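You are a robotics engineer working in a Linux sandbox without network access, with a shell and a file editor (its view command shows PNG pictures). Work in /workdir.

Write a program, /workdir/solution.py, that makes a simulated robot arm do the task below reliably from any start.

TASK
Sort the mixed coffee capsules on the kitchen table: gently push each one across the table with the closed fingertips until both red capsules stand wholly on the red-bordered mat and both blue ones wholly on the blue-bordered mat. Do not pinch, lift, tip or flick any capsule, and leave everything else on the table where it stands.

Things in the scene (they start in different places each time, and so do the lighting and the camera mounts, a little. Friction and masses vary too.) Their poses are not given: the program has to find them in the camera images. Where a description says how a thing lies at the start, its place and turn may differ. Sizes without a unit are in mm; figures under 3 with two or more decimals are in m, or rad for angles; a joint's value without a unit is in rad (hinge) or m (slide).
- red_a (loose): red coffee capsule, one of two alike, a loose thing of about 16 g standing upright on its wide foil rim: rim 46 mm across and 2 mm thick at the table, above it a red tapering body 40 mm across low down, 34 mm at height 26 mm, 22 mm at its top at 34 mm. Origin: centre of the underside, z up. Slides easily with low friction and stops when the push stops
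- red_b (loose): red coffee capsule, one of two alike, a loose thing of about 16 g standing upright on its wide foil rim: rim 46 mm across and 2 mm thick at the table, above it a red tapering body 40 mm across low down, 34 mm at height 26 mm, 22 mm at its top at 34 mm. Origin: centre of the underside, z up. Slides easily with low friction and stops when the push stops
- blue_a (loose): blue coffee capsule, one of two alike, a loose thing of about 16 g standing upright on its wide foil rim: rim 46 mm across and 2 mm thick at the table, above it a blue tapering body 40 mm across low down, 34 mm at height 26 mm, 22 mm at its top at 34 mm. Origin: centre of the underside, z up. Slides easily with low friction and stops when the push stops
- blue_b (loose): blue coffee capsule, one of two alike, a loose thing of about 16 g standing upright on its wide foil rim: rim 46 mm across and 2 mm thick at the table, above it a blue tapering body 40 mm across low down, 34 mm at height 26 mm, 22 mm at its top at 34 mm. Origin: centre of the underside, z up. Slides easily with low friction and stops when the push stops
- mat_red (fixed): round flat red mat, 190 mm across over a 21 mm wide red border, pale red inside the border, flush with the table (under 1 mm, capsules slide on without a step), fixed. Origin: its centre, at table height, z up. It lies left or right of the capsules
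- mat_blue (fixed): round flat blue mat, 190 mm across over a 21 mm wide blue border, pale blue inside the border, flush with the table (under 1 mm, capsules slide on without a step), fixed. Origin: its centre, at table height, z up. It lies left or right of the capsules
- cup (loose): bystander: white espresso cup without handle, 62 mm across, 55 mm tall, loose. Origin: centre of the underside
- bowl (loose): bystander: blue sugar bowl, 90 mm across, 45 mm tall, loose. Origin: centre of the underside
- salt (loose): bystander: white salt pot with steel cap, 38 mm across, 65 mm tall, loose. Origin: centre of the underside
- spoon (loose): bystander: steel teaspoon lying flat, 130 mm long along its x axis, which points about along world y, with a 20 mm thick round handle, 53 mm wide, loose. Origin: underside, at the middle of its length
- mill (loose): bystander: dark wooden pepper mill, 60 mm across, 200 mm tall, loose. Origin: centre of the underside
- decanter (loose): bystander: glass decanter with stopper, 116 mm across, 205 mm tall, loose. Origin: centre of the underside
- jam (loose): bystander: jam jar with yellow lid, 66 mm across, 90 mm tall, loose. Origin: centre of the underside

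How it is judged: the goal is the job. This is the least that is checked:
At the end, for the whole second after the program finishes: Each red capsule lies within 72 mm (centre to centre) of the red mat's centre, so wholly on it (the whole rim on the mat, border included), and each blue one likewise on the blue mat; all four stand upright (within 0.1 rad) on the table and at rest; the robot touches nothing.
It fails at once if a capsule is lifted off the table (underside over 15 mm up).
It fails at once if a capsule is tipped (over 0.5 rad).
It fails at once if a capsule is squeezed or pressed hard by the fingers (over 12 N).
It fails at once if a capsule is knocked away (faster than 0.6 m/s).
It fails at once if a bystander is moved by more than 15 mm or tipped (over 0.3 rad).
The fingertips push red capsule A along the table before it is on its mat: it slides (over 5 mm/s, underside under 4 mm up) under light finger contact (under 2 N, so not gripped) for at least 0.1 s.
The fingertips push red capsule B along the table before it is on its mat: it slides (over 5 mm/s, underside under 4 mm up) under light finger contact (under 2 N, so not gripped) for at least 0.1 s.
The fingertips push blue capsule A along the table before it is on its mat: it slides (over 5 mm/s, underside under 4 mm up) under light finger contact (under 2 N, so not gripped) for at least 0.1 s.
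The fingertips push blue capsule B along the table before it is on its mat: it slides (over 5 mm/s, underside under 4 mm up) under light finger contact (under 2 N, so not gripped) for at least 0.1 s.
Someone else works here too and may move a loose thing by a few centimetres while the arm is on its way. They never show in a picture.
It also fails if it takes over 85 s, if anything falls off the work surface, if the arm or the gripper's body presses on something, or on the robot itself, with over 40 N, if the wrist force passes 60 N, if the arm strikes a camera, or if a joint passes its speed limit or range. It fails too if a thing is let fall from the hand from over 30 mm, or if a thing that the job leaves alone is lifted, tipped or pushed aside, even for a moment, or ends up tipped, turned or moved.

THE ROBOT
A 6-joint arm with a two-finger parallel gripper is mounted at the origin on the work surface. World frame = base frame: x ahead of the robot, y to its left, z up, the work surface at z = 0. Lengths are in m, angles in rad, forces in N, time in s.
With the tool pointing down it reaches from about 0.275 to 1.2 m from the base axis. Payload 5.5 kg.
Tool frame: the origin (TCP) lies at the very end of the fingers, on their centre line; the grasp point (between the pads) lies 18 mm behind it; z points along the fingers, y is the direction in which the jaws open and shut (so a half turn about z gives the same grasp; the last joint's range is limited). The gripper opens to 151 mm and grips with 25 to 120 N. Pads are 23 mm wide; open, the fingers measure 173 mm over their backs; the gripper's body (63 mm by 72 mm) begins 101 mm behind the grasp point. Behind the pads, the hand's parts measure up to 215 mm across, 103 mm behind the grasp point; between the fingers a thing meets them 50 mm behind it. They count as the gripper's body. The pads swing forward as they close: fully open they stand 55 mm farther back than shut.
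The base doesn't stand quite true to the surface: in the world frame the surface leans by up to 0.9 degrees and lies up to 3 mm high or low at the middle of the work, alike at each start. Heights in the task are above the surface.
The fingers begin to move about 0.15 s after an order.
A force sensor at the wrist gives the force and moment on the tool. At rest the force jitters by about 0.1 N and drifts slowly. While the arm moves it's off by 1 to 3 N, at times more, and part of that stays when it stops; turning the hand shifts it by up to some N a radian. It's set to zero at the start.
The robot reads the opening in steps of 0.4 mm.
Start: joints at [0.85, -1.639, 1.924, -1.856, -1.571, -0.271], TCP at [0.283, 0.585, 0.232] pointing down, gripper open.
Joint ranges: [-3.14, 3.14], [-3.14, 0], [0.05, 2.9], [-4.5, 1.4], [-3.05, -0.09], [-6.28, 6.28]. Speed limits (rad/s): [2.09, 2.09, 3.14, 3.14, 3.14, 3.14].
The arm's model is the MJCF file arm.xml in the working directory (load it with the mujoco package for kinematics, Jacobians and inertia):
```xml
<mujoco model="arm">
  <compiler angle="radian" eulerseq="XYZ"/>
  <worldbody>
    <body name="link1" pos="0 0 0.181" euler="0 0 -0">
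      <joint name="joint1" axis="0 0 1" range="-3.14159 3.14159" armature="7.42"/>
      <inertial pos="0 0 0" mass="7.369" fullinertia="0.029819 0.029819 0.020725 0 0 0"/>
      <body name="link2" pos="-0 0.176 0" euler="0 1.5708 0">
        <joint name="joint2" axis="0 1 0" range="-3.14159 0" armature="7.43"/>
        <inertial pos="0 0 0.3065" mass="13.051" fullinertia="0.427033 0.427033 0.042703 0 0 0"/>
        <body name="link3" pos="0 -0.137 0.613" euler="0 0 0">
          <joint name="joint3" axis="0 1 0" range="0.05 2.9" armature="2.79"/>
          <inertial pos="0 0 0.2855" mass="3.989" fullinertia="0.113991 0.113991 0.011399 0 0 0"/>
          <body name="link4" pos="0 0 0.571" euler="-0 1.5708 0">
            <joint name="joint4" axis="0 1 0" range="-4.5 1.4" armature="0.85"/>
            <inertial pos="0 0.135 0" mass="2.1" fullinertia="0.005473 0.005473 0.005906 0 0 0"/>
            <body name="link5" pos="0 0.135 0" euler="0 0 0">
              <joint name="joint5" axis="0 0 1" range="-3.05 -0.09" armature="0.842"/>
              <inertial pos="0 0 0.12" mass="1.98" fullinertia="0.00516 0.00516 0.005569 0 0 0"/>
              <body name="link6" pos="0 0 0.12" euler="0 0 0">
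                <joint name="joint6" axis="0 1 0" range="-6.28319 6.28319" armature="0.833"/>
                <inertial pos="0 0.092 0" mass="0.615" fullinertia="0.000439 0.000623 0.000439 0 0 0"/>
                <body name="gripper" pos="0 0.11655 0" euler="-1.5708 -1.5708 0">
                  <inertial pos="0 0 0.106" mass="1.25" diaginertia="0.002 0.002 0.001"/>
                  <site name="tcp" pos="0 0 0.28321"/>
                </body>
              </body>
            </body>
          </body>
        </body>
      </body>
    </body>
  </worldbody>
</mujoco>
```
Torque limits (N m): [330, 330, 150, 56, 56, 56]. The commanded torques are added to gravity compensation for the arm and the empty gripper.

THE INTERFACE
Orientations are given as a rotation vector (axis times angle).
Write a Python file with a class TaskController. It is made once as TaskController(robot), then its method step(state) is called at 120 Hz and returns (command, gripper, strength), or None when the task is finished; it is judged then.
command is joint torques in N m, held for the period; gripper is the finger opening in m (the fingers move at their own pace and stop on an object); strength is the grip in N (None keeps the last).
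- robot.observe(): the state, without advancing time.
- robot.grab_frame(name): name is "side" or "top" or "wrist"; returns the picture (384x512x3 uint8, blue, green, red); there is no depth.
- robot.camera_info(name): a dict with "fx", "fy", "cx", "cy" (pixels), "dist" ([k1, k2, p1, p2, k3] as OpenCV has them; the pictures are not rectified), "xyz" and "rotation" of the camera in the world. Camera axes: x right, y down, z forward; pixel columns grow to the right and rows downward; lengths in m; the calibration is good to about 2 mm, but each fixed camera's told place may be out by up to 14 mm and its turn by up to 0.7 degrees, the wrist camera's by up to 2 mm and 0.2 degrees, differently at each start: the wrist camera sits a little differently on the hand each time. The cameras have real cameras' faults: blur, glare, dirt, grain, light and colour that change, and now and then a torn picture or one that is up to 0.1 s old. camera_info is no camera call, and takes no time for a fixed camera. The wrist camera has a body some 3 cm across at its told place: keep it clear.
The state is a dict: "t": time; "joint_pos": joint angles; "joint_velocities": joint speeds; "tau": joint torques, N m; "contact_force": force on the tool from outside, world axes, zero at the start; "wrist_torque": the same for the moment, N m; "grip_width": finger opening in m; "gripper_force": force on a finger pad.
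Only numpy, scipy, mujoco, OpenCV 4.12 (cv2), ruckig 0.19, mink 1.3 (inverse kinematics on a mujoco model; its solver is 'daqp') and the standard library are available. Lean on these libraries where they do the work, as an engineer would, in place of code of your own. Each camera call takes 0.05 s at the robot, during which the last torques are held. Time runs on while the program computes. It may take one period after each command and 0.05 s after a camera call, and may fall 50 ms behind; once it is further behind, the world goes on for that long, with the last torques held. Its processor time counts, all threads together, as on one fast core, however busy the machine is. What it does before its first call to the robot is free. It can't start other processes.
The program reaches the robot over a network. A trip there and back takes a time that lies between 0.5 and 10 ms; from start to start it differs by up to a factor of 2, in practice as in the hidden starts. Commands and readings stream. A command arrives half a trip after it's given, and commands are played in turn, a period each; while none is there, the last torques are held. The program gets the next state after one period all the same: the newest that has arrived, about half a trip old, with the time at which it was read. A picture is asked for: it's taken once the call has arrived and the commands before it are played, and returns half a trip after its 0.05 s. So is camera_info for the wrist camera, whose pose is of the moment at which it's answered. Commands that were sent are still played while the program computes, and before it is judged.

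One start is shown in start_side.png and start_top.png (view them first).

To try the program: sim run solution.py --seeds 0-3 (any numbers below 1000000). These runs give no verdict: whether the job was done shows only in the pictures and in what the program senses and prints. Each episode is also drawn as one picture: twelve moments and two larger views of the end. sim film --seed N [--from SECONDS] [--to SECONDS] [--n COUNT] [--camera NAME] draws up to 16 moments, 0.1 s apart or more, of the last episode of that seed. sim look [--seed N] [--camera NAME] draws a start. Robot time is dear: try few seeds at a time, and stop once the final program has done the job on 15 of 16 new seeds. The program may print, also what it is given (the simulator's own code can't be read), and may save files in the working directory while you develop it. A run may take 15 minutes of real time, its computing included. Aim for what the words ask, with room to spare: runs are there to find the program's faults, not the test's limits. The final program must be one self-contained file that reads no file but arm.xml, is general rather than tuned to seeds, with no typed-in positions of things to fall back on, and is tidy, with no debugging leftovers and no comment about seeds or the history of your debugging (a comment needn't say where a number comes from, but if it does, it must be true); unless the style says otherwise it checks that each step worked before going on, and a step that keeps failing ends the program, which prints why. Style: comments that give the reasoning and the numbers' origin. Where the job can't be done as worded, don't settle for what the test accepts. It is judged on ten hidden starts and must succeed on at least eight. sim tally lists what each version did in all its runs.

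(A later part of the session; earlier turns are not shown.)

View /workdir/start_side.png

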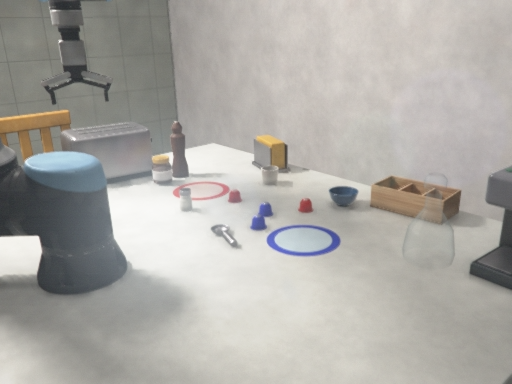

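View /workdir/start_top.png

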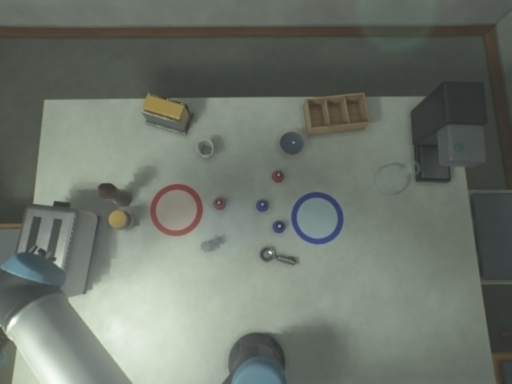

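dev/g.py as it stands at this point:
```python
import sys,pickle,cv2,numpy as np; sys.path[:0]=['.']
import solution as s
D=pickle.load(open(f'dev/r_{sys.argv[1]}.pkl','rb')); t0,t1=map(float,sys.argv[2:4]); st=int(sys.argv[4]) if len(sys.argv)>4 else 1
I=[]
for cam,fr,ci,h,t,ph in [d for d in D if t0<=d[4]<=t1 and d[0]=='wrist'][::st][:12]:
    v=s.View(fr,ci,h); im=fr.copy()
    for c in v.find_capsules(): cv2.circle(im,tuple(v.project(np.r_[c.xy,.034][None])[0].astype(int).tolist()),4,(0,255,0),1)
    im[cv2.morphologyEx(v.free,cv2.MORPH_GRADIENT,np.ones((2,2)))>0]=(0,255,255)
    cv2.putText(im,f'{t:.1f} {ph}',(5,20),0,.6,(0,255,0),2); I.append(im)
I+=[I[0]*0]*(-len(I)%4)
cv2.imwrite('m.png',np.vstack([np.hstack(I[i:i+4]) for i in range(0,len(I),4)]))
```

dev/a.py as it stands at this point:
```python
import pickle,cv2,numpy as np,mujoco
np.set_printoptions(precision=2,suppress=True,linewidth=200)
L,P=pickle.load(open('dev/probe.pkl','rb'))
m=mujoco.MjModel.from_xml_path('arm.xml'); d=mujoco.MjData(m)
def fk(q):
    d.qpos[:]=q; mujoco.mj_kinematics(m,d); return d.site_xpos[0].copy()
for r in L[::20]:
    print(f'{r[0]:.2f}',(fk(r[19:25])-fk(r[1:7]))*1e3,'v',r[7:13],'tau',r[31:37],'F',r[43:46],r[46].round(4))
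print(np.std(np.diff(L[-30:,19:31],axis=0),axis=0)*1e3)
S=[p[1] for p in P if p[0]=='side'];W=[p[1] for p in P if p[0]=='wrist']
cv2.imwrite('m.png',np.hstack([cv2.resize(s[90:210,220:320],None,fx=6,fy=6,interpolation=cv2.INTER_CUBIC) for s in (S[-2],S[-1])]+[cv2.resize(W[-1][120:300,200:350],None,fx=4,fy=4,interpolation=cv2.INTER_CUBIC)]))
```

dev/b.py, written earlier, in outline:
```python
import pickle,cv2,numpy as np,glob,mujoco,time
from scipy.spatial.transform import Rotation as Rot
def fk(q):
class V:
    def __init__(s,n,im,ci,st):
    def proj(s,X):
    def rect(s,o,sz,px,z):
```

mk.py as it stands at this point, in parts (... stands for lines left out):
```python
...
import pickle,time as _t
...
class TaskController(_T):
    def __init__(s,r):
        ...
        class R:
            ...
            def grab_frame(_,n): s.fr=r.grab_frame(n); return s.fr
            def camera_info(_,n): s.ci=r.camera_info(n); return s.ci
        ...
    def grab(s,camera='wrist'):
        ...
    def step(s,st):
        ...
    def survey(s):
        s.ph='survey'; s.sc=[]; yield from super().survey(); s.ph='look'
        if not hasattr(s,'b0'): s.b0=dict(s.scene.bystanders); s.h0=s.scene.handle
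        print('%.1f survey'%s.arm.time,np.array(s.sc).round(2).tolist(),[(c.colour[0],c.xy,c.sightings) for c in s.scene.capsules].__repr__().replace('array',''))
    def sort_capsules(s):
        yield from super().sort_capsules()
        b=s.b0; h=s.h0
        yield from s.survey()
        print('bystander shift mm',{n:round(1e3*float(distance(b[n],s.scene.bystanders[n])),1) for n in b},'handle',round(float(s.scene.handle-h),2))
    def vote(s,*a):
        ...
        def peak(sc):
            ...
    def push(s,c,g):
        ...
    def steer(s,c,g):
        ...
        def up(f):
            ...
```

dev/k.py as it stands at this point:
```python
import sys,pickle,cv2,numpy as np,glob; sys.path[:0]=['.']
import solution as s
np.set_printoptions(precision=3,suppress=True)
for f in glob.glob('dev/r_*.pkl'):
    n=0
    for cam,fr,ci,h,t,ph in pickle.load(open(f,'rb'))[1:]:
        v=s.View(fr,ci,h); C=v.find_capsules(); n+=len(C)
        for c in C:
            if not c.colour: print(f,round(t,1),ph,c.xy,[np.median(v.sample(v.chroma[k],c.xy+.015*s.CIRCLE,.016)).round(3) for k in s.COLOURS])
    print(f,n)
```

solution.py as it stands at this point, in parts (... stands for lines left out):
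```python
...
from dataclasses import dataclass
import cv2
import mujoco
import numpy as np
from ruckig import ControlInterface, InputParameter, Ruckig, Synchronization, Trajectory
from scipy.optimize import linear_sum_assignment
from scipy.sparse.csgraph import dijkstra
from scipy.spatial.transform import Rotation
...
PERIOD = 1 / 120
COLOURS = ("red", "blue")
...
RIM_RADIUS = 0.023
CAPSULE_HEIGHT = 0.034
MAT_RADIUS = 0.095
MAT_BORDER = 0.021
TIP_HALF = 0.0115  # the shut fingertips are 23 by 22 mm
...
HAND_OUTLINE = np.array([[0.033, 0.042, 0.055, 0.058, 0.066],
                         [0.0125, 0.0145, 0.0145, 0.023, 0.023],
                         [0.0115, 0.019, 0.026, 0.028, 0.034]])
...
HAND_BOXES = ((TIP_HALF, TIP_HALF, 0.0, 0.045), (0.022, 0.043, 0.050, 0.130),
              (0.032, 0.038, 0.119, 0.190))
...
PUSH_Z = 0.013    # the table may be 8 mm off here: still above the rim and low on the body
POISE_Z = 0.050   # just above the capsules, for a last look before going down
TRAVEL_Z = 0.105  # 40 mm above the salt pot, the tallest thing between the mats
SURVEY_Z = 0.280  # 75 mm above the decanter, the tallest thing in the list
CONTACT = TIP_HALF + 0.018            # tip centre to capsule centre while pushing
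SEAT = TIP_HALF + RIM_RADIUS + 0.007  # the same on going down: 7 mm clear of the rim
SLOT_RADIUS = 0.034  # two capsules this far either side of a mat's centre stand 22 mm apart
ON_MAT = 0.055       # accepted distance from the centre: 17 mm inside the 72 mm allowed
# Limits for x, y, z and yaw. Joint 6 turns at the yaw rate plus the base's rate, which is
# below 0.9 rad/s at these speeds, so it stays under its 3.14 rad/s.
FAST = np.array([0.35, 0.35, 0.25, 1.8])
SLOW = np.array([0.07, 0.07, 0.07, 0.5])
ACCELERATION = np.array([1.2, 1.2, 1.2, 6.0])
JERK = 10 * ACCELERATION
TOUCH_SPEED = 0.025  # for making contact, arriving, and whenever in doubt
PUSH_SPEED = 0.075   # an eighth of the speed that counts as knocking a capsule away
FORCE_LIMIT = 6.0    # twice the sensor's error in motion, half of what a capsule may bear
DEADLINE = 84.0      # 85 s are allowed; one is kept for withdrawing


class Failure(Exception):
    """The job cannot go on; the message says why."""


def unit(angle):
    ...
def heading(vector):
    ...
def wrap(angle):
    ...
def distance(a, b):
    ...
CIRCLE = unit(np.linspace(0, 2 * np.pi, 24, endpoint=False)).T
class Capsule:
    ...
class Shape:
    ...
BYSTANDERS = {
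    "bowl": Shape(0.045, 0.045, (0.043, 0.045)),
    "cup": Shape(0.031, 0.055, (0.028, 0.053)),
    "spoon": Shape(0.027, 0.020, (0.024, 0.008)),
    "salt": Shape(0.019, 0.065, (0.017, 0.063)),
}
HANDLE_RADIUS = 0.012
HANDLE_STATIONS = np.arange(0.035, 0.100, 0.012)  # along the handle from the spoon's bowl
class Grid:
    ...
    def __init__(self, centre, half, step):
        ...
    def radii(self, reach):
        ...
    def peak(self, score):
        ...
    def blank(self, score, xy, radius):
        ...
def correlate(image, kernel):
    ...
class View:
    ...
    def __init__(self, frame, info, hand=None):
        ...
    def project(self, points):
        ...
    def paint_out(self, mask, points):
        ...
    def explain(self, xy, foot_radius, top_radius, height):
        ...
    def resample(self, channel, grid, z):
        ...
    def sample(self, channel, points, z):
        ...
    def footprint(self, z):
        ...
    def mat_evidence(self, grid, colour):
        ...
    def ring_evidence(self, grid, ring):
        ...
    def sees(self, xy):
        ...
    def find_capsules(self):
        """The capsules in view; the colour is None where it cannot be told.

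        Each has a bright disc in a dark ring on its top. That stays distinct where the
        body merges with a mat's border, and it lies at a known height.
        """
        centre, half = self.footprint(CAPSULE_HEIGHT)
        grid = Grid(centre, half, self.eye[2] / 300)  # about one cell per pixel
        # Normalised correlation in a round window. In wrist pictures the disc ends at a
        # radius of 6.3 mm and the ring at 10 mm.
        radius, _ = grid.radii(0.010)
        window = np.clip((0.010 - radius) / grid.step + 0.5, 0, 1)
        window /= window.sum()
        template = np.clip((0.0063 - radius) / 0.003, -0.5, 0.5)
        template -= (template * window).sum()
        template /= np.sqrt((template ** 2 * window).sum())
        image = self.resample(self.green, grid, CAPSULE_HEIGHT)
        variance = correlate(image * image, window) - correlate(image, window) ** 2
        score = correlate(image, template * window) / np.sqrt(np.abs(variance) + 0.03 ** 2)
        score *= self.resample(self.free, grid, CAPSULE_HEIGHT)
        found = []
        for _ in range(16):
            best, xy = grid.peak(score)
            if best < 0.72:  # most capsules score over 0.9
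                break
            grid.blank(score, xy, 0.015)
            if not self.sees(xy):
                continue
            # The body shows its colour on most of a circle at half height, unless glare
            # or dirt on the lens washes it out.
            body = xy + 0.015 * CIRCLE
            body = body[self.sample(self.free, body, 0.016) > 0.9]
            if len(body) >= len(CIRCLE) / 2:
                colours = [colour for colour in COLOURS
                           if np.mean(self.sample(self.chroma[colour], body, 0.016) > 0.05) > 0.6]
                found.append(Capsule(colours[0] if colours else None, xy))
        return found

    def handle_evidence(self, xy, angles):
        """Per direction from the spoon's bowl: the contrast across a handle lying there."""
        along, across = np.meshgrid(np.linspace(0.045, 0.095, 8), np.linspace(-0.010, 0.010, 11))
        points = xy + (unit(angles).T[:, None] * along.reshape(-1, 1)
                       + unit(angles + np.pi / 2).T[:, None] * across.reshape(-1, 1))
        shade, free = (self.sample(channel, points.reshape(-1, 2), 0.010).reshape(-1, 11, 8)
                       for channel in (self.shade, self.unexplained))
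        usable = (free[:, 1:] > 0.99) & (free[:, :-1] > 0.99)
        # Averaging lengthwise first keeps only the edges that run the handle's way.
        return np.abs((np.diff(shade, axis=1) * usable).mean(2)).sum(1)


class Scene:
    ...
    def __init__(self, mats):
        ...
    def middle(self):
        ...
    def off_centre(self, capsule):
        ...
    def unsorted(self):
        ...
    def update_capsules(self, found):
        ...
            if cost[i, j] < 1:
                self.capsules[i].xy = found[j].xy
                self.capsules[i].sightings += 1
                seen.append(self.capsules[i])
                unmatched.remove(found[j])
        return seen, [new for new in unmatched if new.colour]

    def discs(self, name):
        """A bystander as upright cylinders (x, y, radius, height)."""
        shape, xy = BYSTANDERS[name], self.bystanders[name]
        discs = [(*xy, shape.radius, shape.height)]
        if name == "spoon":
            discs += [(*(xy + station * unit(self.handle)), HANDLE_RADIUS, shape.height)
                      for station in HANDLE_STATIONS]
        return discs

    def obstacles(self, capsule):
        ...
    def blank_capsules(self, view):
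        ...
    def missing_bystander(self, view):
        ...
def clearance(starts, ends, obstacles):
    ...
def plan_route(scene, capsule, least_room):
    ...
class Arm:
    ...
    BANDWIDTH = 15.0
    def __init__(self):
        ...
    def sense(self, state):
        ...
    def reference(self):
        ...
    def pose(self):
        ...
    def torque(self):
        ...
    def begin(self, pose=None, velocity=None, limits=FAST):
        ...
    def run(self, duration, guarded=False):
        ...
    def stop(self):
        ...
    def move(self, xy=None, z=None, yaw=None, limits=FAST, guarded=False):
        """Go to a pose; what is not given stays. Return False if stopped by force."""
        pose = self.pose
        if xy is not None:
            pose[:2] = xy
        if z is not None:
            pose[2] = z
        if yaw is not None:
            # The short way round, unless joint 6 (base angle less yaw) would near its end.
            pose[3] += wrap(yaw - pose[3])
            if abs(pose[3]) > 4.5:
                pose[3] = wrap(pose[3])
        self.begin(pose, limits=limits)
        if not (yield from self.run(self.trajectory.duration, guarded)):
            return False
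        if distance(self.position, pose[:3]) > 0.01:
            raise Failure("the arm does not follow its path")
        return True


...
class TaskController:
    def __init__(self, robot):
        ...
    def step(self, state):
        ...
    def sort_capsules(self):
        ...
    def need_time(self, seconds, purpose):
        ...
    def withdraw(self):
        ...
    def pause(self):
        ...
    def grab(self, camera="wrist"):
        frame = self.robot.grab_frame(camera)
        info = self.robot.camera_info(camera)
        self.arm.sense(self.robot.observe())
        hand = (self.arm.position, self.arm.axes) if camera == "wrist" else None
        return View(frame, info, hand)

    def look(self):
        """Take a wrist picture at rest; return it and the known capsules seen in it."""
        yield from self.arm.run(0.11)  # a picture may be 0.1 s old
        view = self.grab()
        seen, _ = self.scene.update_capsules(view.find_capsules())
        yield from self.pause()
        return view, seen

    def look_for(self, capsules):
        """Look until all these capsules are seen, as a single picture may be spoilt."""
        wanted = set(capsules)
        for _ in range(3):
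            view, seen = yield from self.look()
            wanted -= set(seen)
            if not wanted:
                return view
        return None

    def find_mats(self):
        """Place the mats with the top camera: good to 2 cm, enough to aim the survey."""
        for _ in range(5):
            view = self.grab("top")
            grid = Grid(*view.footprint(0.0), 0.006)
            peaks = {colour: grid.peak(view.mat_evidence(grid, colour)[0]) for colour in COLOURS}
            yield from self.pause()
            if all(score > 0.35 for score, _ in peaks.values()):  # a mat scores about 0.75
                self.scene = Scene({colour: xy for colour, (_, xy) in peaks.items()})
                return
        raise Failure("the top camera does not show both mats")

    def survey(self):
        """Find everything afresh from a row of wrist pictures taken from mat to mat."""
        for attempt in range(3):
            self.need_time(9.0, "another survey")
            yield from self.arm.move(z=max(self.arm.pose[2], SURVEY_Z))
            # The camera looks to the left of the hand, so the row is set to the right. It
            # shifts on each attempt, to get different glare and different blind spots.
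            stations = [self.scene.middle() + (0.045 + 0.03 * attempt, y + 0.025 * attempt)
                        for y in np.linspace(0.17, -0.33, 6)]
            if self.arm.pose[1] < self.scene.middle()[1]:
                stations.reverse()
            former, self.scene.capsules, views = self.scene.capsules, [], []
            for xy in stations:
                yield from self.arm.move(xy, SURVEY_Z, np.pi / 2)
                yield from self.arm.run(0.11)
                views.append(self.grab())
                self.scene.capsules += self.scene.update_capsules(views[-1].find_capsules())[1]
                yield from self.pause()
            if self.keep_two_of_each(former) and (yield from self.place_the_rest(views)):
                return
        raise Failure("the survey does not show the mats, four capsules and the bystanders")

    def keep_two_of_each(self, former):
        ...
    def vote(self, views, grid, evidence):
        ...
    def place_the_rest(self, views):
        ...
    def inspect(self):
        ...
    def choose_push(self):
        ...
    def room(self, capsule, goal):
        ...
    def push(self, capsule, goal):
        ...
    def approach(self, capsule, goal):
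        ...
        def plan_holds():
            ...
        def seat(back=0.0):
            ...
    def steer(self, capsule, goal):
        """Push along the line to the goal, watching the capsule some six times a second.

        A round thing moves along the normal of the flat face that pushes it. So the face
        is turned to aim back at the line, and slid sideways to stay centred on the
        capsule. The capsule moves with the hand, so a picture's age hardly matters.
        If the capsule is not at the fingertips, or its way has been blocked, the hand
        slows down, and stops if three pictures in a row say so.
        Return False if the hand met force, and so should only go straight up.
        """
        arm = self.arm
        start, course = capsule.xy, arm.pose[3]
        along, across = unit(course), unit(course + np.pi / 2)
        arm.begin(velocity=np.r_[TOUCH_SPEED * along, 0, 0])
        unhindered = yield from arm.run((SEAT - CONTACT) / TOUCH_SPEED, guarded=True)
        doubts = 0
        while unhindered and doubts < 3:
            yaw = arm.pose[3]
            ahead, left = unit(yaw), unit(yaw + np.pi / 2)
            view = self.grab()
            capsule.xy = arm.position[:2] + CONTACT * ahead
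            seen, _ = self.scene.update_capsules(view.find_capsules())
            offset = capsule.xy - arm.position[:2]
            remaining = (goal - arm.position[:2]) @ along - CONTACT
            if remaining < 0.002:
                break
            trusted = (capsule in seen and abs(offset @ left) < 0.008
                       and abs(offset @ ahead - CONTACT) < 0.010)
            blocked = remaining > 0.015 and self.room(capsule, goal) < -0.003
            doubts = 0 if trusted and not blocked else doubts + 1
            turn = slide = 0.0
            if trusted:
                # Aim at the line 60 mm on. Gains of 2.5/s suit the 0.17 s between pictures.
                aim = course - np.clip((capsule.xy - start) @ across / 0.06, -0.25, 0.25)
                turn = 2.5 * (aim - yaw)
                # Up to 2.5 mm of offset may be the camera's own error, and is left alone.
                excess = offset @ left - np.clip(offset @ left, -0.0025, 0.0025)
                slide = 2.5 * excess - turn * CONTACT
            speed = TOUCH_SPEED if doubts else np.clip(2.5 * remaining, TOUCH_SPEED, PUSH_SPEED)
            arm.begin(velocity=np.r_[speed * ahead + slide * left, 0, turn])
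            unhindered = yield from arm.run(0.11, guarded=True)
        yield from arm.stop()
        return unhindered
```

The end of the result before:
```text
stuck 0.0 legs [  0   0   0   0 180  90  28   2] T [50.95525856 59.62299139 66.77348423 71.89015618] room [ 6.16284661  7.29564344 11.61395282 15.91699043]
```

```bash
cd /workdir; sim run solution.py --seeds 100-107
```

```text
seed 100: ran (63.64 s, 0.38 s of it while the program computed)
  peaks (forces smoothed over 0.04 s; joint_speed as a share of its limit): {'wrist_N': 2.77, 'joint_speed': 0.57}
  printed:
    Sorted at 62.3 s; mm from the mats' centres: red 39, red 31, blue 32, blue 33
seed 101: ran (48.74 s, 0.26 s of it while the program computed)
  peaks (forces smoothed over 0.04 s; joint_speed as a share of its limit): {'wrist_N': 2.74, 'joint_speed': 0.61}
  printed:
    Sorted at 47.4 s; mm from the mats' centres: red 35, red 35, blue 38, blue 30
seed 102: ran (72.04 s, 0.26 s of it while the program computed)
  peaks (forces smoothed over 0.04 s; joint_speed as a share of its limit): {'wrist_N': 2.79, 'joint_speed': 0.69}; upsets: ['red_a was moved 26 mm at 9.0 s']
  printed:
    Sorted at 70.7 s; mm from the mats' centres: red 32, red 37, blue 29, blue 35
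seed 103: ran (54.8 s, 0.42 s of it while the program computed)
  peaks (forces smoothed over 0.04 s; joint_speed as a share of its limit): {'wrist_N': 3.16, 'joint_speed': 0.67}; upsets: ['red_a was moved 18 mm at 9.3 s']
  printed:
    Sorted at 53.5 s; mm from the mats' centres: red 36, red 29, blue 32, blue 33
seed 104: ran (67.9 s, 0.26 s of it while the program computed)
  peaks (forces smoothed over 0.04 s; joint_speed as a share of its limit): {'wrist_N': 2.74, 'joint_speed': 0.64}
  printed:
    Stopped at 66.6 s: five tries to push a red capsule failed
seed 105: ran (59.36 s, 0.25 s of it while the program computed)
  peaks (forces smoothed over 0.04 s; joint_speed as a share of its limit): {'wrist_N': 2.83, 'joint_speed': 0.68}; upsets: ['red_a was moved 29 mm at 10.6 s']
  printed:
    Sorted at 58.1 s; mm from the mats' centres: red 37, red 31, blue 33, blue 36
seed 106: ran (56.45 s, 0.22 s of it while the program computed)
  peaks (forces smoothed over 0.04 s; joint_speed as a share of its limit): {'wrist_N': 2.75, 'joint_speed': 0.7}
  printed:
    Sorted at 55.1 s; mm from the mats' centres: red 35, red 30, blue 36, blue 34
seed 107: ran (52.99 s, 0.31 s of it while the program computed)
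  peaks (forces smoothed over 0.04 s; joint_speed as a share of its limit): {'wrist_N': 2.74, 'joint_speed': 0.67}
  printed:
    Sorted at 51.7 s; mm from the mats' centres: red 37, red 31, blue 32, blue 33
seed 100 drawn, picture: /workdir/pics/film_28_100.png
seed 101 drawn, picture: /workdir/pics/film_28_101.png
seed 102 drawn, picture: /workdir/pics/film_28_102.png
seed 103 drawn, picture: /workdir/pics/film_28_103.png
seed 104 drawn, picture: /workdir/pics/film_28_104.png
seed 105 drawn, picture: /workdir/pics/film_28_105.png
seed 106 drawn, picture: /workdir/pics/film_28_106.png
seed 107 drawn, picture: /workdir/pics/film_28_107.png
8 run
```

```bash
cd /workdir; rm dev/r_*; python - <<'E'
s=open('mk.py').read()
s=s.replace("        yield from s.survey()\n        print('bystander","        return\n        print('bystander").replace("[:70]","[-75:]")
s=s.replace("print('%.1f survey'%s.arm.time,","print('%.1f survey'%s.arm.time,str(s.scene.bystanders).replace('array',''),str(s.scene.mats).replace('array',''),")
open('mk.py','w').write(s)
E
python mk.py; sim run dbg.py --seeds 104; sim run dbg.py --seeds 102
```

View /workdir/pics/film_28_104.png

```text
seed 104: ran (68.28 s, 0.36 s of it while the program computed)
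  peaks (forces smoothed over 0.04 s; joint_speed as a share of its limit): {'wrist_N': 2.74, 'joint_speed': 0.65}
  printed:
    8.1 survey {'bowl': ([ 0.724, -0.167]), 'cup': ([0.767, 0.124]), 'spoon': ([ 0.329, -0.034]), 'salt': ([0.337, 0.128])} {'red': ([0.537, 0.268]), 'blue': ([ 0.503, -0.243])} [[0.71, 0.12], [0.68, 0.16], [0.76, 0.51], [0.68, 0.47], [0.71, 0.52], [0.59, 0.47]] [('r', ([ 0.514, -0.131]), 3), ('r', ([0.695, 0.104]), 2), ('b', ([0.574, 0.035]), 2), ('b', ([ 0.566, -0.047]), 2)]
    8.3-17.2 red [0.695 0.104] -> [0.554 0.298] room 13 OK err 1 | n 22 miss 0 ahead 28.6..31.0 left 0.2..1.3 cross -0.4..1.2 room 13 
    17.4-25.1 blue [ 0.565 -0.041] -> [ 0.611 -0.116] room 15 OK err 2 | n 10 miss 0 ahead 29.6..31.0 left -0.2..0.6 cross -0.2..0.6 room 17 
    25.2-33.1 blue [ 0.613 -0.118] -> [ 0.503 -0.277] room 28 OK err 0 | n 18 miss 0 ahead 29.3..31.2 left -0.3..1.2 cross -0.3..1.2 room 27 
    33.2-44.1 red [ 0.514 -0.133] -> [0.508 0.251] room 19 NOT DONE err 153 | n 27 miss 13 ahead 29.3..31.7 left -0.2..1.2 cross -1.2..1.2 room 15 
    44.2-47.1 red [0.51  0.099] -> [0.537 0.234] room 20 NOT DONE err 138 
    47.2-56.9 blue [0.573 0.036] -> [ 0.503 -0.209] room 22 OK err 0 | n 23 miss 0 ahead 29.4..31.2 left -0.3..1.3 cross -0.3..1.2 room 22 
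    57.0-61.4 red [0.513 0.101] -> [0.537 0.234] room 20 NOT DONE err 138 
    61.4-64.2 red [0.51  0.099] -> [0.537 0.234] room 20 NOT DONE err 138 
    64.2-67.0 red [0.51  0.099] -> [0.537 0.234] room 20 NOT DONE err 138 
    Stopped at 67.0 s: five tries to push a red capsule failed
    track err 1.0 low 1.0 mm cpu max 80
    dump 3294_-17
seed 104 drawn, picture: /workdir/pics/film_29_104.png
1 run
seed 102: ran (71.93 s, 0.31 s of it while the program computed)
  peaks (forces smoothed over 0.04 s; joint_speed as a share of its limit): {'wrist_N': 2.76, 'joint_speed': 0.69}; upsets: ['red_a was moved 26 mm at 9.1 s']
  printed:
    8.1 survey {'bowl': ([ 0.756, -0.129]), 'cup': ([0.74 , 0.153]), 'spoon': ([ 0.359, -0.095]), 'salt': ([0.396, 0.133])} {'red': ([0.487, 0.263]), 'blue': ([ 0.526, -0.26 ])} [[0.71, 0.13], [0.7, 0.14], [0.69, 0.43], [0.7, 0.42], [0.68, 0.5], [0.58, 0.4]] [('r', ([ 0.669, -0.068]), 3), ('r', ([ 0.522, -0.141]), 3), ('b', ([0.489, 0.054]), 3), ('b', ([0.591, 0.002]), 2)]
    8.3-17.5 blue [0.591 0.002] -> [ 0.582 -0.203] room 16 OK err 3 | n 19 miss 0 ahead 31.9..32.2 left 0.1..1.6 cross -0.2..1.3 room 17 
    17.7-24.1 blue [ 0.582 -0.205] -> [ 0.526 -0.294] room 70 OK err 3 | n 11 miss 0 ahead 31.6..31.8 left 0.2..1.6 cross 0.3..1.5 room 71 
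    24.3-32.6 blue [0.492 0.052] -> [ 0.576 -0.119] room 32 OK err 2 | n 18 miss 0 ahead 31.7..31.8 left 0.4..1.2 cross -0.2..1.2 room 25 
    32.7-39.4 blue [ 0.576 -0.122] -> [ 0.543 -0.23 ] room 23 OK err 4 | n 12 miss 0 ahead 31.7..31.8 left 0.2..1.3 cross 0.1..1.2 room 23 
    39.5-51.8 red [ 0.5   -0.138] -> [0.47  0.292] room 28 OK err 1 | n 36 miss 0 ahead 30.5..31.4 left 0.4..1.6 cross -0.2..1.6 room 33 
    51.8-58.2 red [ 0.668 -0.068] -> [ 0.668 -0.023] room 24 OK err 1 | n 6 miss 0 ahead 30.7..30.9 left 0.3..1.4 cross 0.2..1.4 room 21 
    58.2-67.3 red [ 0.667 -0.022] -> [0.504 0.233] room 22 OK err 2 | n 27 miss 0 ahead 30.7..31.4 left 0.0..1.3 cross -0.3..1.3 room 22 
    Sorted at 70.6 s; mm from the mats' centres: red 32, red 33, blue 29, blue 36
    track err 0.6 low 0.6 mm cpu max 84
    dump 3649_20
seed 102 drawn, picture: /workdir/pics/film_30_102.png
1 run
```

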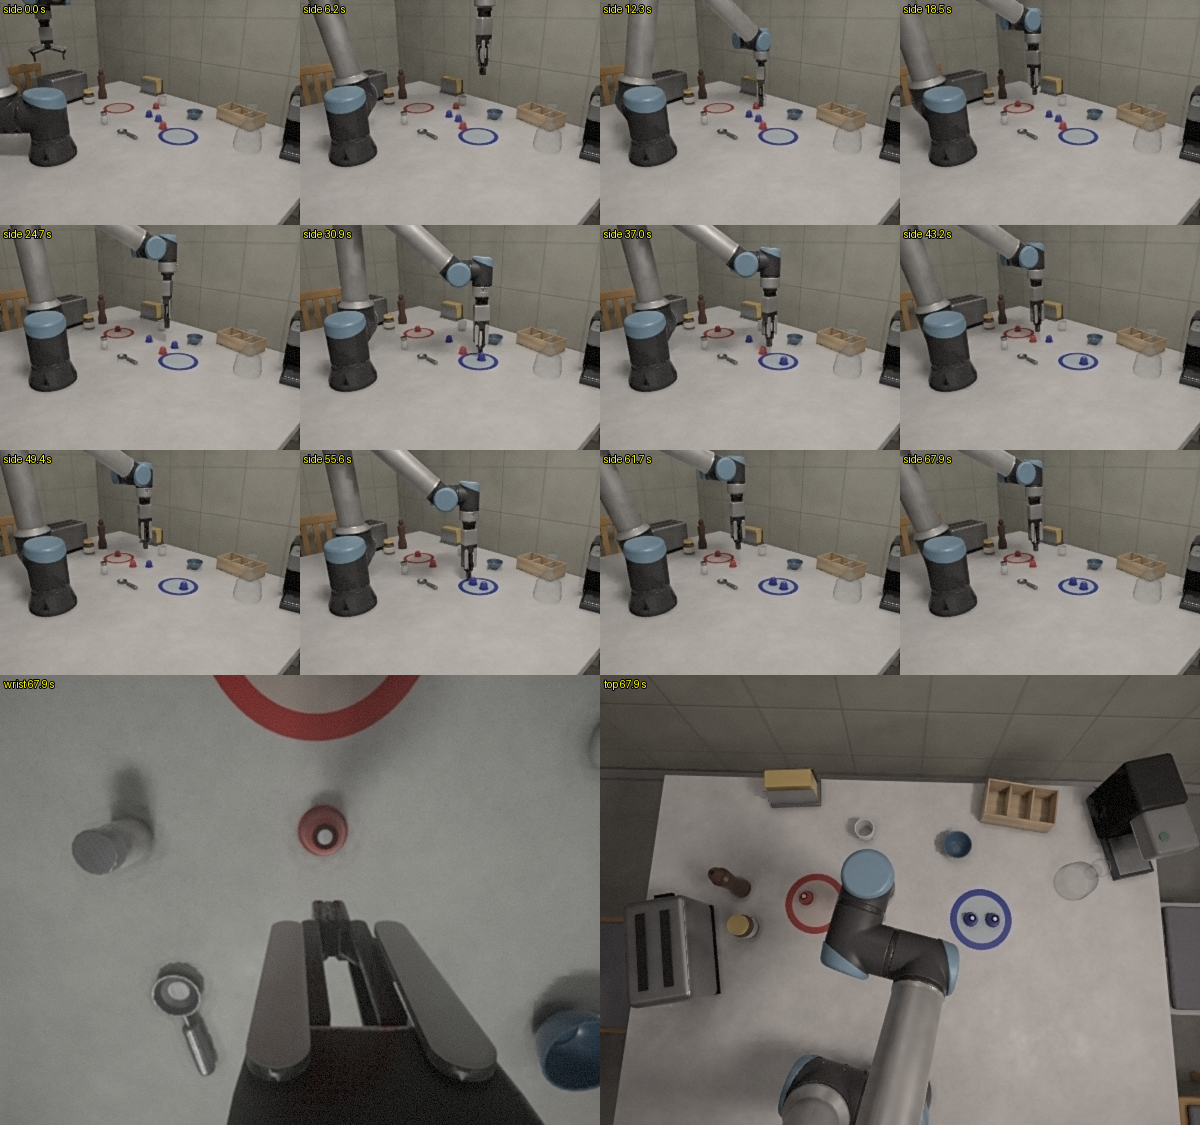

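```bash
cd /workdir; python dev/g.py 3294_-17 36 48
```

View /workdir/m.png

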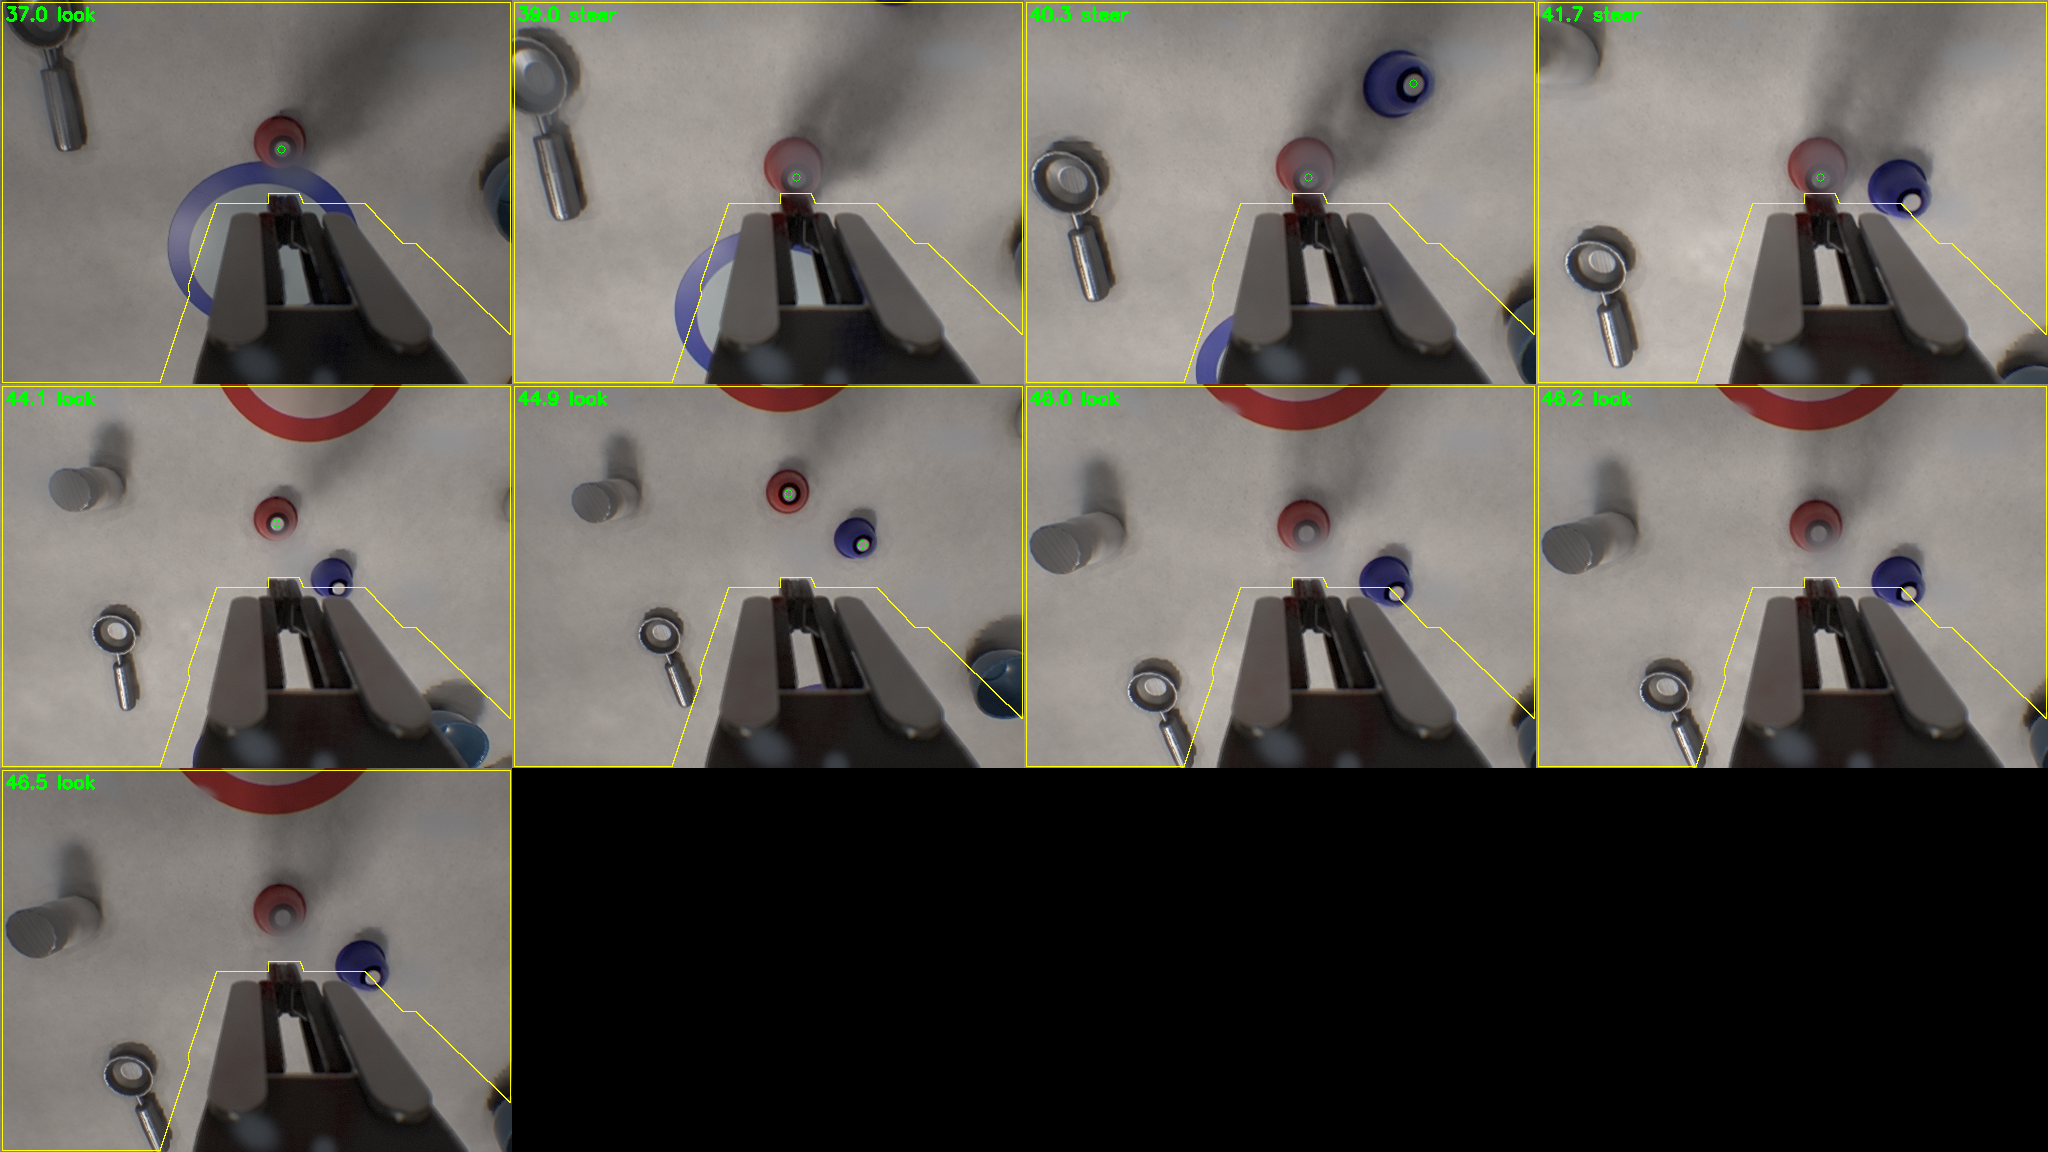

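```bash
cd /workdir; python - <<'E'
s=open('solution.py').read()
def rep(a,b):
    global s
    assert s.count(a)==1,a
    s=s.replace(a,b)
rep("radius, _ = grid.radii(0.010)","radius, angle = grid.radii(0.010)")
rep("""        score = correlate(image, template * window) / np.sqrt(np.abs(variance) + 0.03 ** 2)
""","""        # A smear on the lens lays a ramp of brightness over the top; leave that out.
        for ramp in (radius * np.cos(angle), radius * np.sin(angle)):
            variance -= correlate(image, ramp * window) ** 2 / (ramp ** 2 * window).sum()
        score = correlate(image, template * window) / np.sqrt(np.abs(variance) + 0.02 ** 2)
""")
rep("""    def handle_evidence(self""","""    def find_rim(self, capsule):
        \"\"\"The place of a known capsule by its rim, if it is within 8 mm of where expected.

        This serves when dirt on the lens hides the top: the rim is four times as wide.
        \"\"\"
        grid = Grid(capsule.xy, RIM_RADIUS + 0.02, 0.001)
        score, xy = grid.peak(self.ring_evidence(grid, (RIM_RADIUS - 0.001, 0.002))[0])
        chroma = self.sample(self.chroma[capsule.colour], xy + 0.015 * CIRCLE, 0.016)
        self.dbg=(score,distance(xy, capsule.xy),chroma.mean(),xy)
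        if score > 0.3 and distance(xy, capsule.xy) < 0.008 and chroma.mean() > 0.02:
            return xy
        return None

    def handle_evidence(self""")
rep("found.append(Capsule(colours[0] if colours else None, xy))","found.append(Capsule(colours[0] if colours else None, xy)); found[-1].b=best")
open('dev/t.py','w').write(s)
E
cat > dev/w.py <<'E'
import sys,pickle,cv2,numpy as np,glob; sys.path[:0]=['dev']
import t as s
np.set_printoptions(precision=1,suppress=True)
for f in glob.glob('dev/r_*.pkl'):
    print(f)
    for cam,fr,ci,h,t,ph in pickle.load(open(f,'rb')):
        if cam!='wrist' or h[0][2]>.06: continue
        v=s.View(fr,ci,h); C=v.find_capsules(); e=h[0][:2]+h[1][:2,0]*(s.CONTACT if ph=='steer' else s.SEAT)
        C=[c for c in C if s.distance(c.xy,e)<.012]; o=[]
        for col in s.COLOURS: v.find_rim(s.Capsule(col,e)); o.append(v.dbg)
        o=max(o,key=lambda x:x[2]); R=h[1][:2,:2].T
        neg=[]
        for a in range(6):
            for col in s.COLOURS: neg.append(v.find_rim(s.Capsule(col,e+.025*s.unit(a))) is not None)
        print('%.1f %5s'%(t,ph),[(c.colour,round(c.b,2),R@(c.xy-e)*1e3) for c in C],'rim %.2f chroma %.3f'%(o[0],o[2]),R@(o[3]-e)*1e3,sum(neg))
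E
python dev/w.py
```

```text
dev/r_3294_-17.pkl
11.0  look [('red', 0.95, array([ 0.5, -0.2]))] rim 0.75 chroma 0.126 [1.8 2. ] 0
13.6 steer [(None, 0.91, array([-1.1, -1.6]))] rim 0.65 chroma 0.059 [ 2.3 -0.8] 0
14.9 steer [(None, 0.92, array([-1.4, -1.5]))] rim 0.64 chroma 0.067 [ 1.5 -0.2] 0
20.9  look [('blue', 0.94, array([ 0.6, -0.2]))] rim 0.78 chroma 0.127 [-0.2 -2.8] 0
23.2 steer [('blue', 0.95, array([-0.4, -1.2]))] rim 0.67 chroma 0.083 [ 0.6 -0.6] 0
27.6  look [('blue', 0.93, array([ 0.6, -0.2]))] rim 0.77 chroma 0.144 [1.8 0.9] 0
29.1 steer [('blue', 0.94, array([-0.8, -0.7]))] rim 0.66 chroma 0.108 [-0.3  0.3] 0
30.4 steer [('blue', 0.94, array([-0.1, -1.7]))] rim 0.60 chroma 0.126 [ 0.1 -0.6] 0
31.8 steer [('blue', 0.93, array([ 0. , -1.7]))] rim 0.66 chroma 0.100 [-0.1 -0.9] 0
37.0  look [('red', 0.95, array([ 0.8, -0.4]))] rim 0.73 chroma 0.119 [ 2.9 -1.1] 0
39.0 steer [(None, 0.89, array([-0.7, -1.8]))] rim 0.59 chroma 0.066 [-0.  -3.2] 0
40.3 steer [(None, 0.88, array([-0.9, -1.7]))] rim 0.61 chroma 0.061 [ 0.1 -3.1] 0
41.7 steer [(None, 0.89, array([-1. , -1.6]))] rim 0.62 chroma 0.051 [ 1.2 -0.1] 0
46.0  look [('red', 0.94, array([ 0.6, -0.3]))] rim 0.79 chroma 0.106 [1.7 0.8] 0
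46.2  look [('red', 0.93, array([ 0.6, -0.1]))] rim 0.80 chroma 0.107 [1.4 0.4] 0
46.5  look [('red', 0.93, array([ 0.6, -0.2]))] rim 0.80 chroma 0.112 [1.5 0.5] 0
50.6  look [('blue', 0.93, array([ 0.5, -0.1]))] rim 0.79 chroma 0.141 [1.5 1.5] 0
52.2 steer [('blue', 0.93, array([-0.2, -1.5]))] rim 0.62 chroma 0.107 [0.2 0.7] 0
53.6 steer [('blue', 0.93, array([-0.1, -1.8]))] rim 0.65 chroma 0.113 [ 0.8 -0.9] 0
54.9 steer [('blue', 0.94, array([-0. , -1.9]))] rim 0.59 chroma 0.122 [ 0.7 -2.2] 0
60.4  look [('red', 0.93, array([ 0.5, -0.3]))] rim 0.79 chroma 0.108 [1.8 0.7] 0
60.6  look [('red', 0.93, array([ 0.5, -0.3]))] rim 0.78 chroma 0.104 [1.7 0.7] 0
60.8  look [('red', 0.93, array([ 0.6, -0.2]))] rim 0.79 chroma 0.108 [1.6 0.3] 0
63.1  look [('red', 0.93, array([ 0.5, -0.2]))] rim 0.79 chroma 0.109 [1.6 0.4] 0
63.4  look [('red', 0.93, array([ 0.5, -0.2]))] rim 0.79 chroma 0.109 [1.5 0.4] 0
63.6  look [('red', 0.94, array([ 0.6, -0.1]))] rim 0.79 chroma 0.108 [1.5 0.5] 0
65.9  look [('red', 0.93, array([ 0.5, -0.4]))] rim 0.79 chroma 0.107 [1.8 0.8] 0
66.2  look [('red', 0.94, array([ 0.6, -0.4]))] rim 0.79 chroma 0.120 [1.8 0.7] 0
66.4  look [('red', 0.93, array([ 0.5, -0.2]))] rim 0.78 chroma 0.110 [1.5 0.3] 0
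dev/r_3649_20.pkl
11.8  look [('blue', 0.96, array([0.4, 0. ]))] rim 0.89 chroma 0.167 [ 0.2 -0.1] 0
14.3 steer [('blue', 0.95, array([ 2.4, -1.4]))] rim 0.74 chroma 0.186 [ 2.9 -2.9] 0
15.7 steer [('blue', 0.96, array([ 2.5, -1.5]))] rim 0.61 chroma 0.197 [ 2.6 -3.3] 0
19.7  look [('blue', 0.95, array([0.8, 0.2]))] rim 0.80 chroma 0.177 [ 0.5 -0.2] 0
21.3 steer [('blue', 0.96, array([ 2.3, -0.9]))] rim 0.65 chroma 0.182 [ 1.3 -0.6] 0
22.6 steer [('blue', 0.96, array([ 2.3, -1.6]))] rim 0.72 chroma 0.166 [ 3.5 -1.8] 0
27.0  look [('blue', 0.94, array([0.3, 0.1]))] rim 0.86 chroma 0.152 [1.5 0.6] 0
28.9 steer [('blue', 0.94, array([ 2.2, -1.1]))] rim 0.72 chroma 0.184 [ 3.6 -0.8] 0
30.2 steer [('blue', 0.93, array([ 2.2, -1.2]))] rim 0.71 chroma 0.182 [ 2.2 -1.5] 0
34.8  look [('blue', 0.96, array([0.5, 0. ]))] rim 0.87 chroma 0.140 [ 0.3 -0.1] 0
37.2 steer [('blue', 0.95, array([ 2.2, -1.3]))] rim 0.63 chroma 0.191 [ 2.  -2.6] 0
43.1  look [('red', 0.96, array([ 0.8, -0.3]))] rim 0.89 chroma 0.129 [ 1.4 -0.4] 0
45.7 steer [('red', 0.96, array([ 1.6, -1.6]))] rim 0.74 chroma 0.062 [ 4.1 -1.7] 0
47.1 steer [('red', 0.95, array([ 1.4, -1.5]))] rim 0.78 chroma 0.089 [ 4.  -1.3] 0
48.4 steer [('red', 0.96, array([ 1.3, -1.4]))] rim 0.65 chroma 0.135 [ 3.9 -1.4] 0
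49.8 steer [('red', 0.96, array([ 1.1, -1.2]))] rim 0.78 chroma 0.126 [ 3.8 -1.3] 0
54.6  look [('red', 0.96, array([ 0.7, -0.3]))] rim 0.88 chroma 0.141 [2.4 0. ] 0
56.0 steer [('red', 0.95, array([ 1.5, -0.2]))] rim 0.74 chroma 0.115 [4.8 0.6] 0
60.2  look [('red', 0.96, array([ 0.7, -0.2]))] rim 0.87 chroma 0.131 [ 1.4 -1.7] 0
62.8 steer [('red', 0.95, array([ 1.5, -1.3]))] rim 0.76 chroma 0.109 [ 3.9 -2.5] 0
64.1 steer [('red', 0.95, array([ 1.4, -1.2]))] rim 0.77 chroma 0.111 [ 4.1 -2.3] 0
65.5 steer [('red', 0.96, array([ 1.3, -1. ]))] rim 0.78 chroma 0.122 [ 3.7 -1. ] 0
```

```bash
cd /workdir; python - <<'E'
s=open('dev/t.py').read()
def rep(a,b):
    global s
    assert s.count(a)==1,a
    s=s.replace(a,b)
rep("        self.dbg=(score,distance(xy, capsule.xy),chroma.mean(),xy)\n","")
rep("; found[-1].b=best","")
rep("        if score > 0.3 and distance(xy, capsule.xy) < 0.008 and chroma.mean() > 0.02:","        # Behind a smear, a rim still scored 0.6 and a body's chroma was 0.05.\n        if score > 0.4 and distance(xy, capsule.xy) < 0.008 and chroma.mean() > 0.02:")
rep("This serves when dirt on the lens hides the top: the rim is four times as wide.","This is less exact than the top disc, but too wide for a spot of dirt to hide.")
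rep("""    def discs(self, name):""","""    def follow(self, view, wanted):
        \"\"\"Update the capsules from a view; return those of the wanted that it shows.\"\"\"
        seen, _ = self.update_capsules(view.find_capsules())
        for capsule in wanted:
            if capsule not in seen and (xy := view.find_rim(capsule)) is not None:
                capsule.xy = xy
                seen.append(capsule)
        return set(seen) & set(wanted)

    def discs(self, name):""")
a=s.index("    def look(self):"); b=s.index("    def find_mats")
s=s[:a]+'''    def look_for(self, capsules):
        """Look until all these capsules are seen; return the last view, or None on failure.

        There are three tries, as a single picture may be spoilt.
        """
        wanted = set(capsules)
        for _ in range(3):
            yield from self.arm.run(PICTURE_AGE)
            view = self.grab()
            wanted -= self.scene.follow(view, wanted)
            yield from self.pause()
            if not wanted:
                return view
        return None

'''+s[b:]
rep("""                yield from self.arm.run(0.11)
                views""","""                yield from self.arm.run(PICTURE_AGE)
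                views""")
rep("DEADLINE = 84.0 ","PICTURE_AGE = 0.11   # a picture may be 0.1 s old, so stand still this long before taking it\nDEADLINE = 84.0 ")
rep("""            seen, _ = self.scene.update_capsules(view.find_capsules())
            offset""","""            seen = self.scene.follow(view, [capsule])
            offset""")
rep("PUSH_SPEED = 0.075   # an eighth of the speed","PUSH_SPEED = 0.085   # a seventh of the speed")
rep("""            # The short way round, unless joint 6 (base angle less yaw) would near its end.
            pose[3] += wrap(yaw - pose[3])
            if abs(pose[3]) > 4.5:
                pose[3] = wrap(pose[3])
""","""            # The short way round, leaning towards zero so that the wrist seldom has to
            # unwind. Joint 6 is the base angle less the yaw, and ends at 6.28.
            choices = wrap(yaw) + 2 * np.pi * np.array([-1, 0, 1])
            choices = choices[np.abs(choices) < 4.7]
            pose[3] = choices[np.argmin(np.abs(choices - pose[3]) + 0.3 * np.abs(choices))]
""")
open('solution.py','w').write(s)
E
python -m pyflakes solution.py; awk 'length>100' solution.py
cat > dev/k.py <<'E'
import sys,pickle,cv2,numpy as np,glob,time; sys.path[:0]=['dev']
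import t as s, mujoco
np.set_printoptions(precision=3,suppress=True)
from b import fk
F=[[(c,fr,ci,h) for c,fr,ci,h,t,ph in pickle.load(open(f,'rb'))] for f in glob.glob('dev/r_*.pkl')]+[[(c,fr,ci,fk(st['joint_pos'])) for c,fr,ci,st in pickle.load(open(f,'rb'))] for f in glob.glob('dev/s1*.pkl')]
T=[];n=0;nn=0
for D in F:
    for cam,fr,ci,h in D:
        if cam!='wrist': continue
        v=s.View(fr,ci,h); C=v.find_capsules(); nn=max(nn,len(C))
        for c in C:
            if c.colour:
                n+=1; T.append((c.b,cv2.putText(v.resample(cv2.undistort(fr,np.array([[ci['fx'],0,ci['cx']],[0,ci['fy'],ci['cy']],[0,0,1]]),ci['dist']),s.Grid(c.xy,.035,.0005),.034),c.colour[0]+'%.2f'%c.b,(2,14),0,.5,(0,255,0))[:140,:140]))
T.sort(key=lambda x:x[0]); print(n,nn); T=[t for b,t in T[:36]]
cv2.imwrite('m.png',np.vstack([np.hstack(T[i:i+12]) for i in range(0,36,12)]))
E
python dev/k.py
```

View /workdir/m.png

```text
245 9
```

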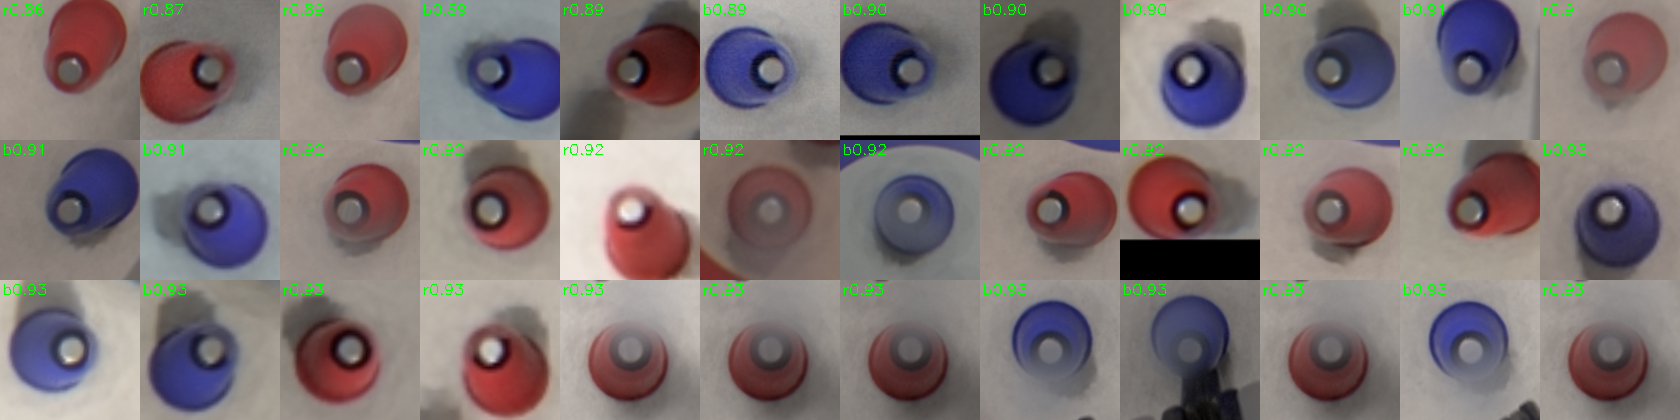

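```bash
cd /workdir; sed -i 's/if best < 0.72:  # most capsules score over 0.9/if best < 0.78:  # capsules scored 0.86 or more in test pictures/' solution.py; sim run solution.py --seeds 104; sim run solution.py --seeds 200-207
```

```text
seed 104: ran (57.23 s, 0.36 s of it while the program computed)
  peaks (forces smoothed over 0.04 s; joint_speed as a share of its limit): {'wrist_N': 2.74, 'joint_speed': 0.61}
  printed:
    Sorted at 55.9 s; mm from the mats' centres: red 29, red 38, blue 33, blue 35
seed 104 drawn, picture: /workdir/pics/film_31_104.png
1 run
seed 200: ran (58.84 s, 0.55 s of it while the program computed)
  peaks (forces smoothed over 0.04 s; joint_speed as a share of its limit): {'wrist_N': 2.78, 'joint_speed': 0.59}
  printed:
    Sorted at 57.5 s; mm from the mats' centres: red 35, red 32, blue 37, blue 33
seed 201: ran (47.87 s, 0.52 s of it while the program computed)
  peaks (forces smoothed over 0.04 s; joint_speed as a share of its limit): {'wrist_N': 2.81, 'joint_speed': 0.67}
  printed:
    Sorted at 46.6 s; mm from the mats' centres: red 31, red 36, blue 32, blue 35
seed 202: ran (49.33 s, 0.3 s of it while the program computed)
  peaks (forces smoothed over 0.04 s; joint_speed as a share of its limit): {'wrist_N': 2.68, 'joint_speed': 0.72}
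  printed:
    Sorted at 48.0 s; mm from the mats' centres: red 35, red 32, blue 29, blue 35
seed 203: ran (50.39 s, 0.15 s of it while the program computed)
  peaks (forces smoothed over 0.04 s; joint_speed as a share of its limit): {'wrist_N': 2.77, 'joint_speed': 0.62}; upsets: ['red_a was moved 23 mm at 9.6 s']
  printed:
    Sorted at 49.1 s; mm from the mats' centres: red 36, red 32, blue 34, blue 32
seed 204: ran (63.13 s, 0.47 s of it while the program computed)
  peaks (forces smoothed over 0.04 s; joint_speed as a share of its limit): {'wrist_N': 2.83, 'joint_speed': 0.75}
  printed:
    Sorted at 61.8 s; mm from the mats' centres: red 33, red 36, blue 30, blue 39
seed 205: ran (55.55 s, 0.45 s of it while the program computed)
  peaks (forces smoothed over 0.04 s; joint_speed as a share of its limit): {'wrist_N': 2.96, 'joint_speed': 0.75}; upsets: ['red_a was moved 21 mm at 10.3 s']
  printed:
    Sorted at 54.2 s; mm from the mats' centres: red 35, red 31, blue 35, blue 35
seed 206: ran (54.13 s, 0.37 s of it while the program computed)
  peaks (forces smoothed over 0.04 s; joint_speed as a share of its limit): {'wrist_N': 2.72, 'joint_speed': 0.6}; upsets: ['red_a was moved 22 mm at 9.5 s']
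  printed:
    Sorted at 52.8 s; mm from the mats' centres: red 31, red 38, blue 32, blue 35
seed 207: ran (48.61 s, 0.42 s of it while the program computed)
  peaks (forces smoothed over 0.04 s; joint_speed as a share of its limit): {'wrist_N': 2.91, 'joint_speed': 0.65}; upsets: ['red_a was moved 16 mm at 9.7 s']
  printed:
    Sorted at 47.3 s; mm from the mats' centres: red 33, red 35, blue 32, blue 37
seed 200 drawn, picture: /workdir/pics/film_39_200.png
seed 201 drawn, picture: /workdir/pics/film_39_201.png
seed 202 drawn, picture: /workdir/pics/film_39_202.png
seed 203 drawn, picture: /workdir/pics/film_39_203.png
seed 204 drawn, picture: /workdir/pics/film_39_204.png
seed 205 drawn, picture: /workdir/pics/film_39_205.png
seed 206 drawn, picture: /workdir/pics/film_39_206.png
seed 207 drawn, picture: /workdir/pics/film_39_207.png
8 run
```

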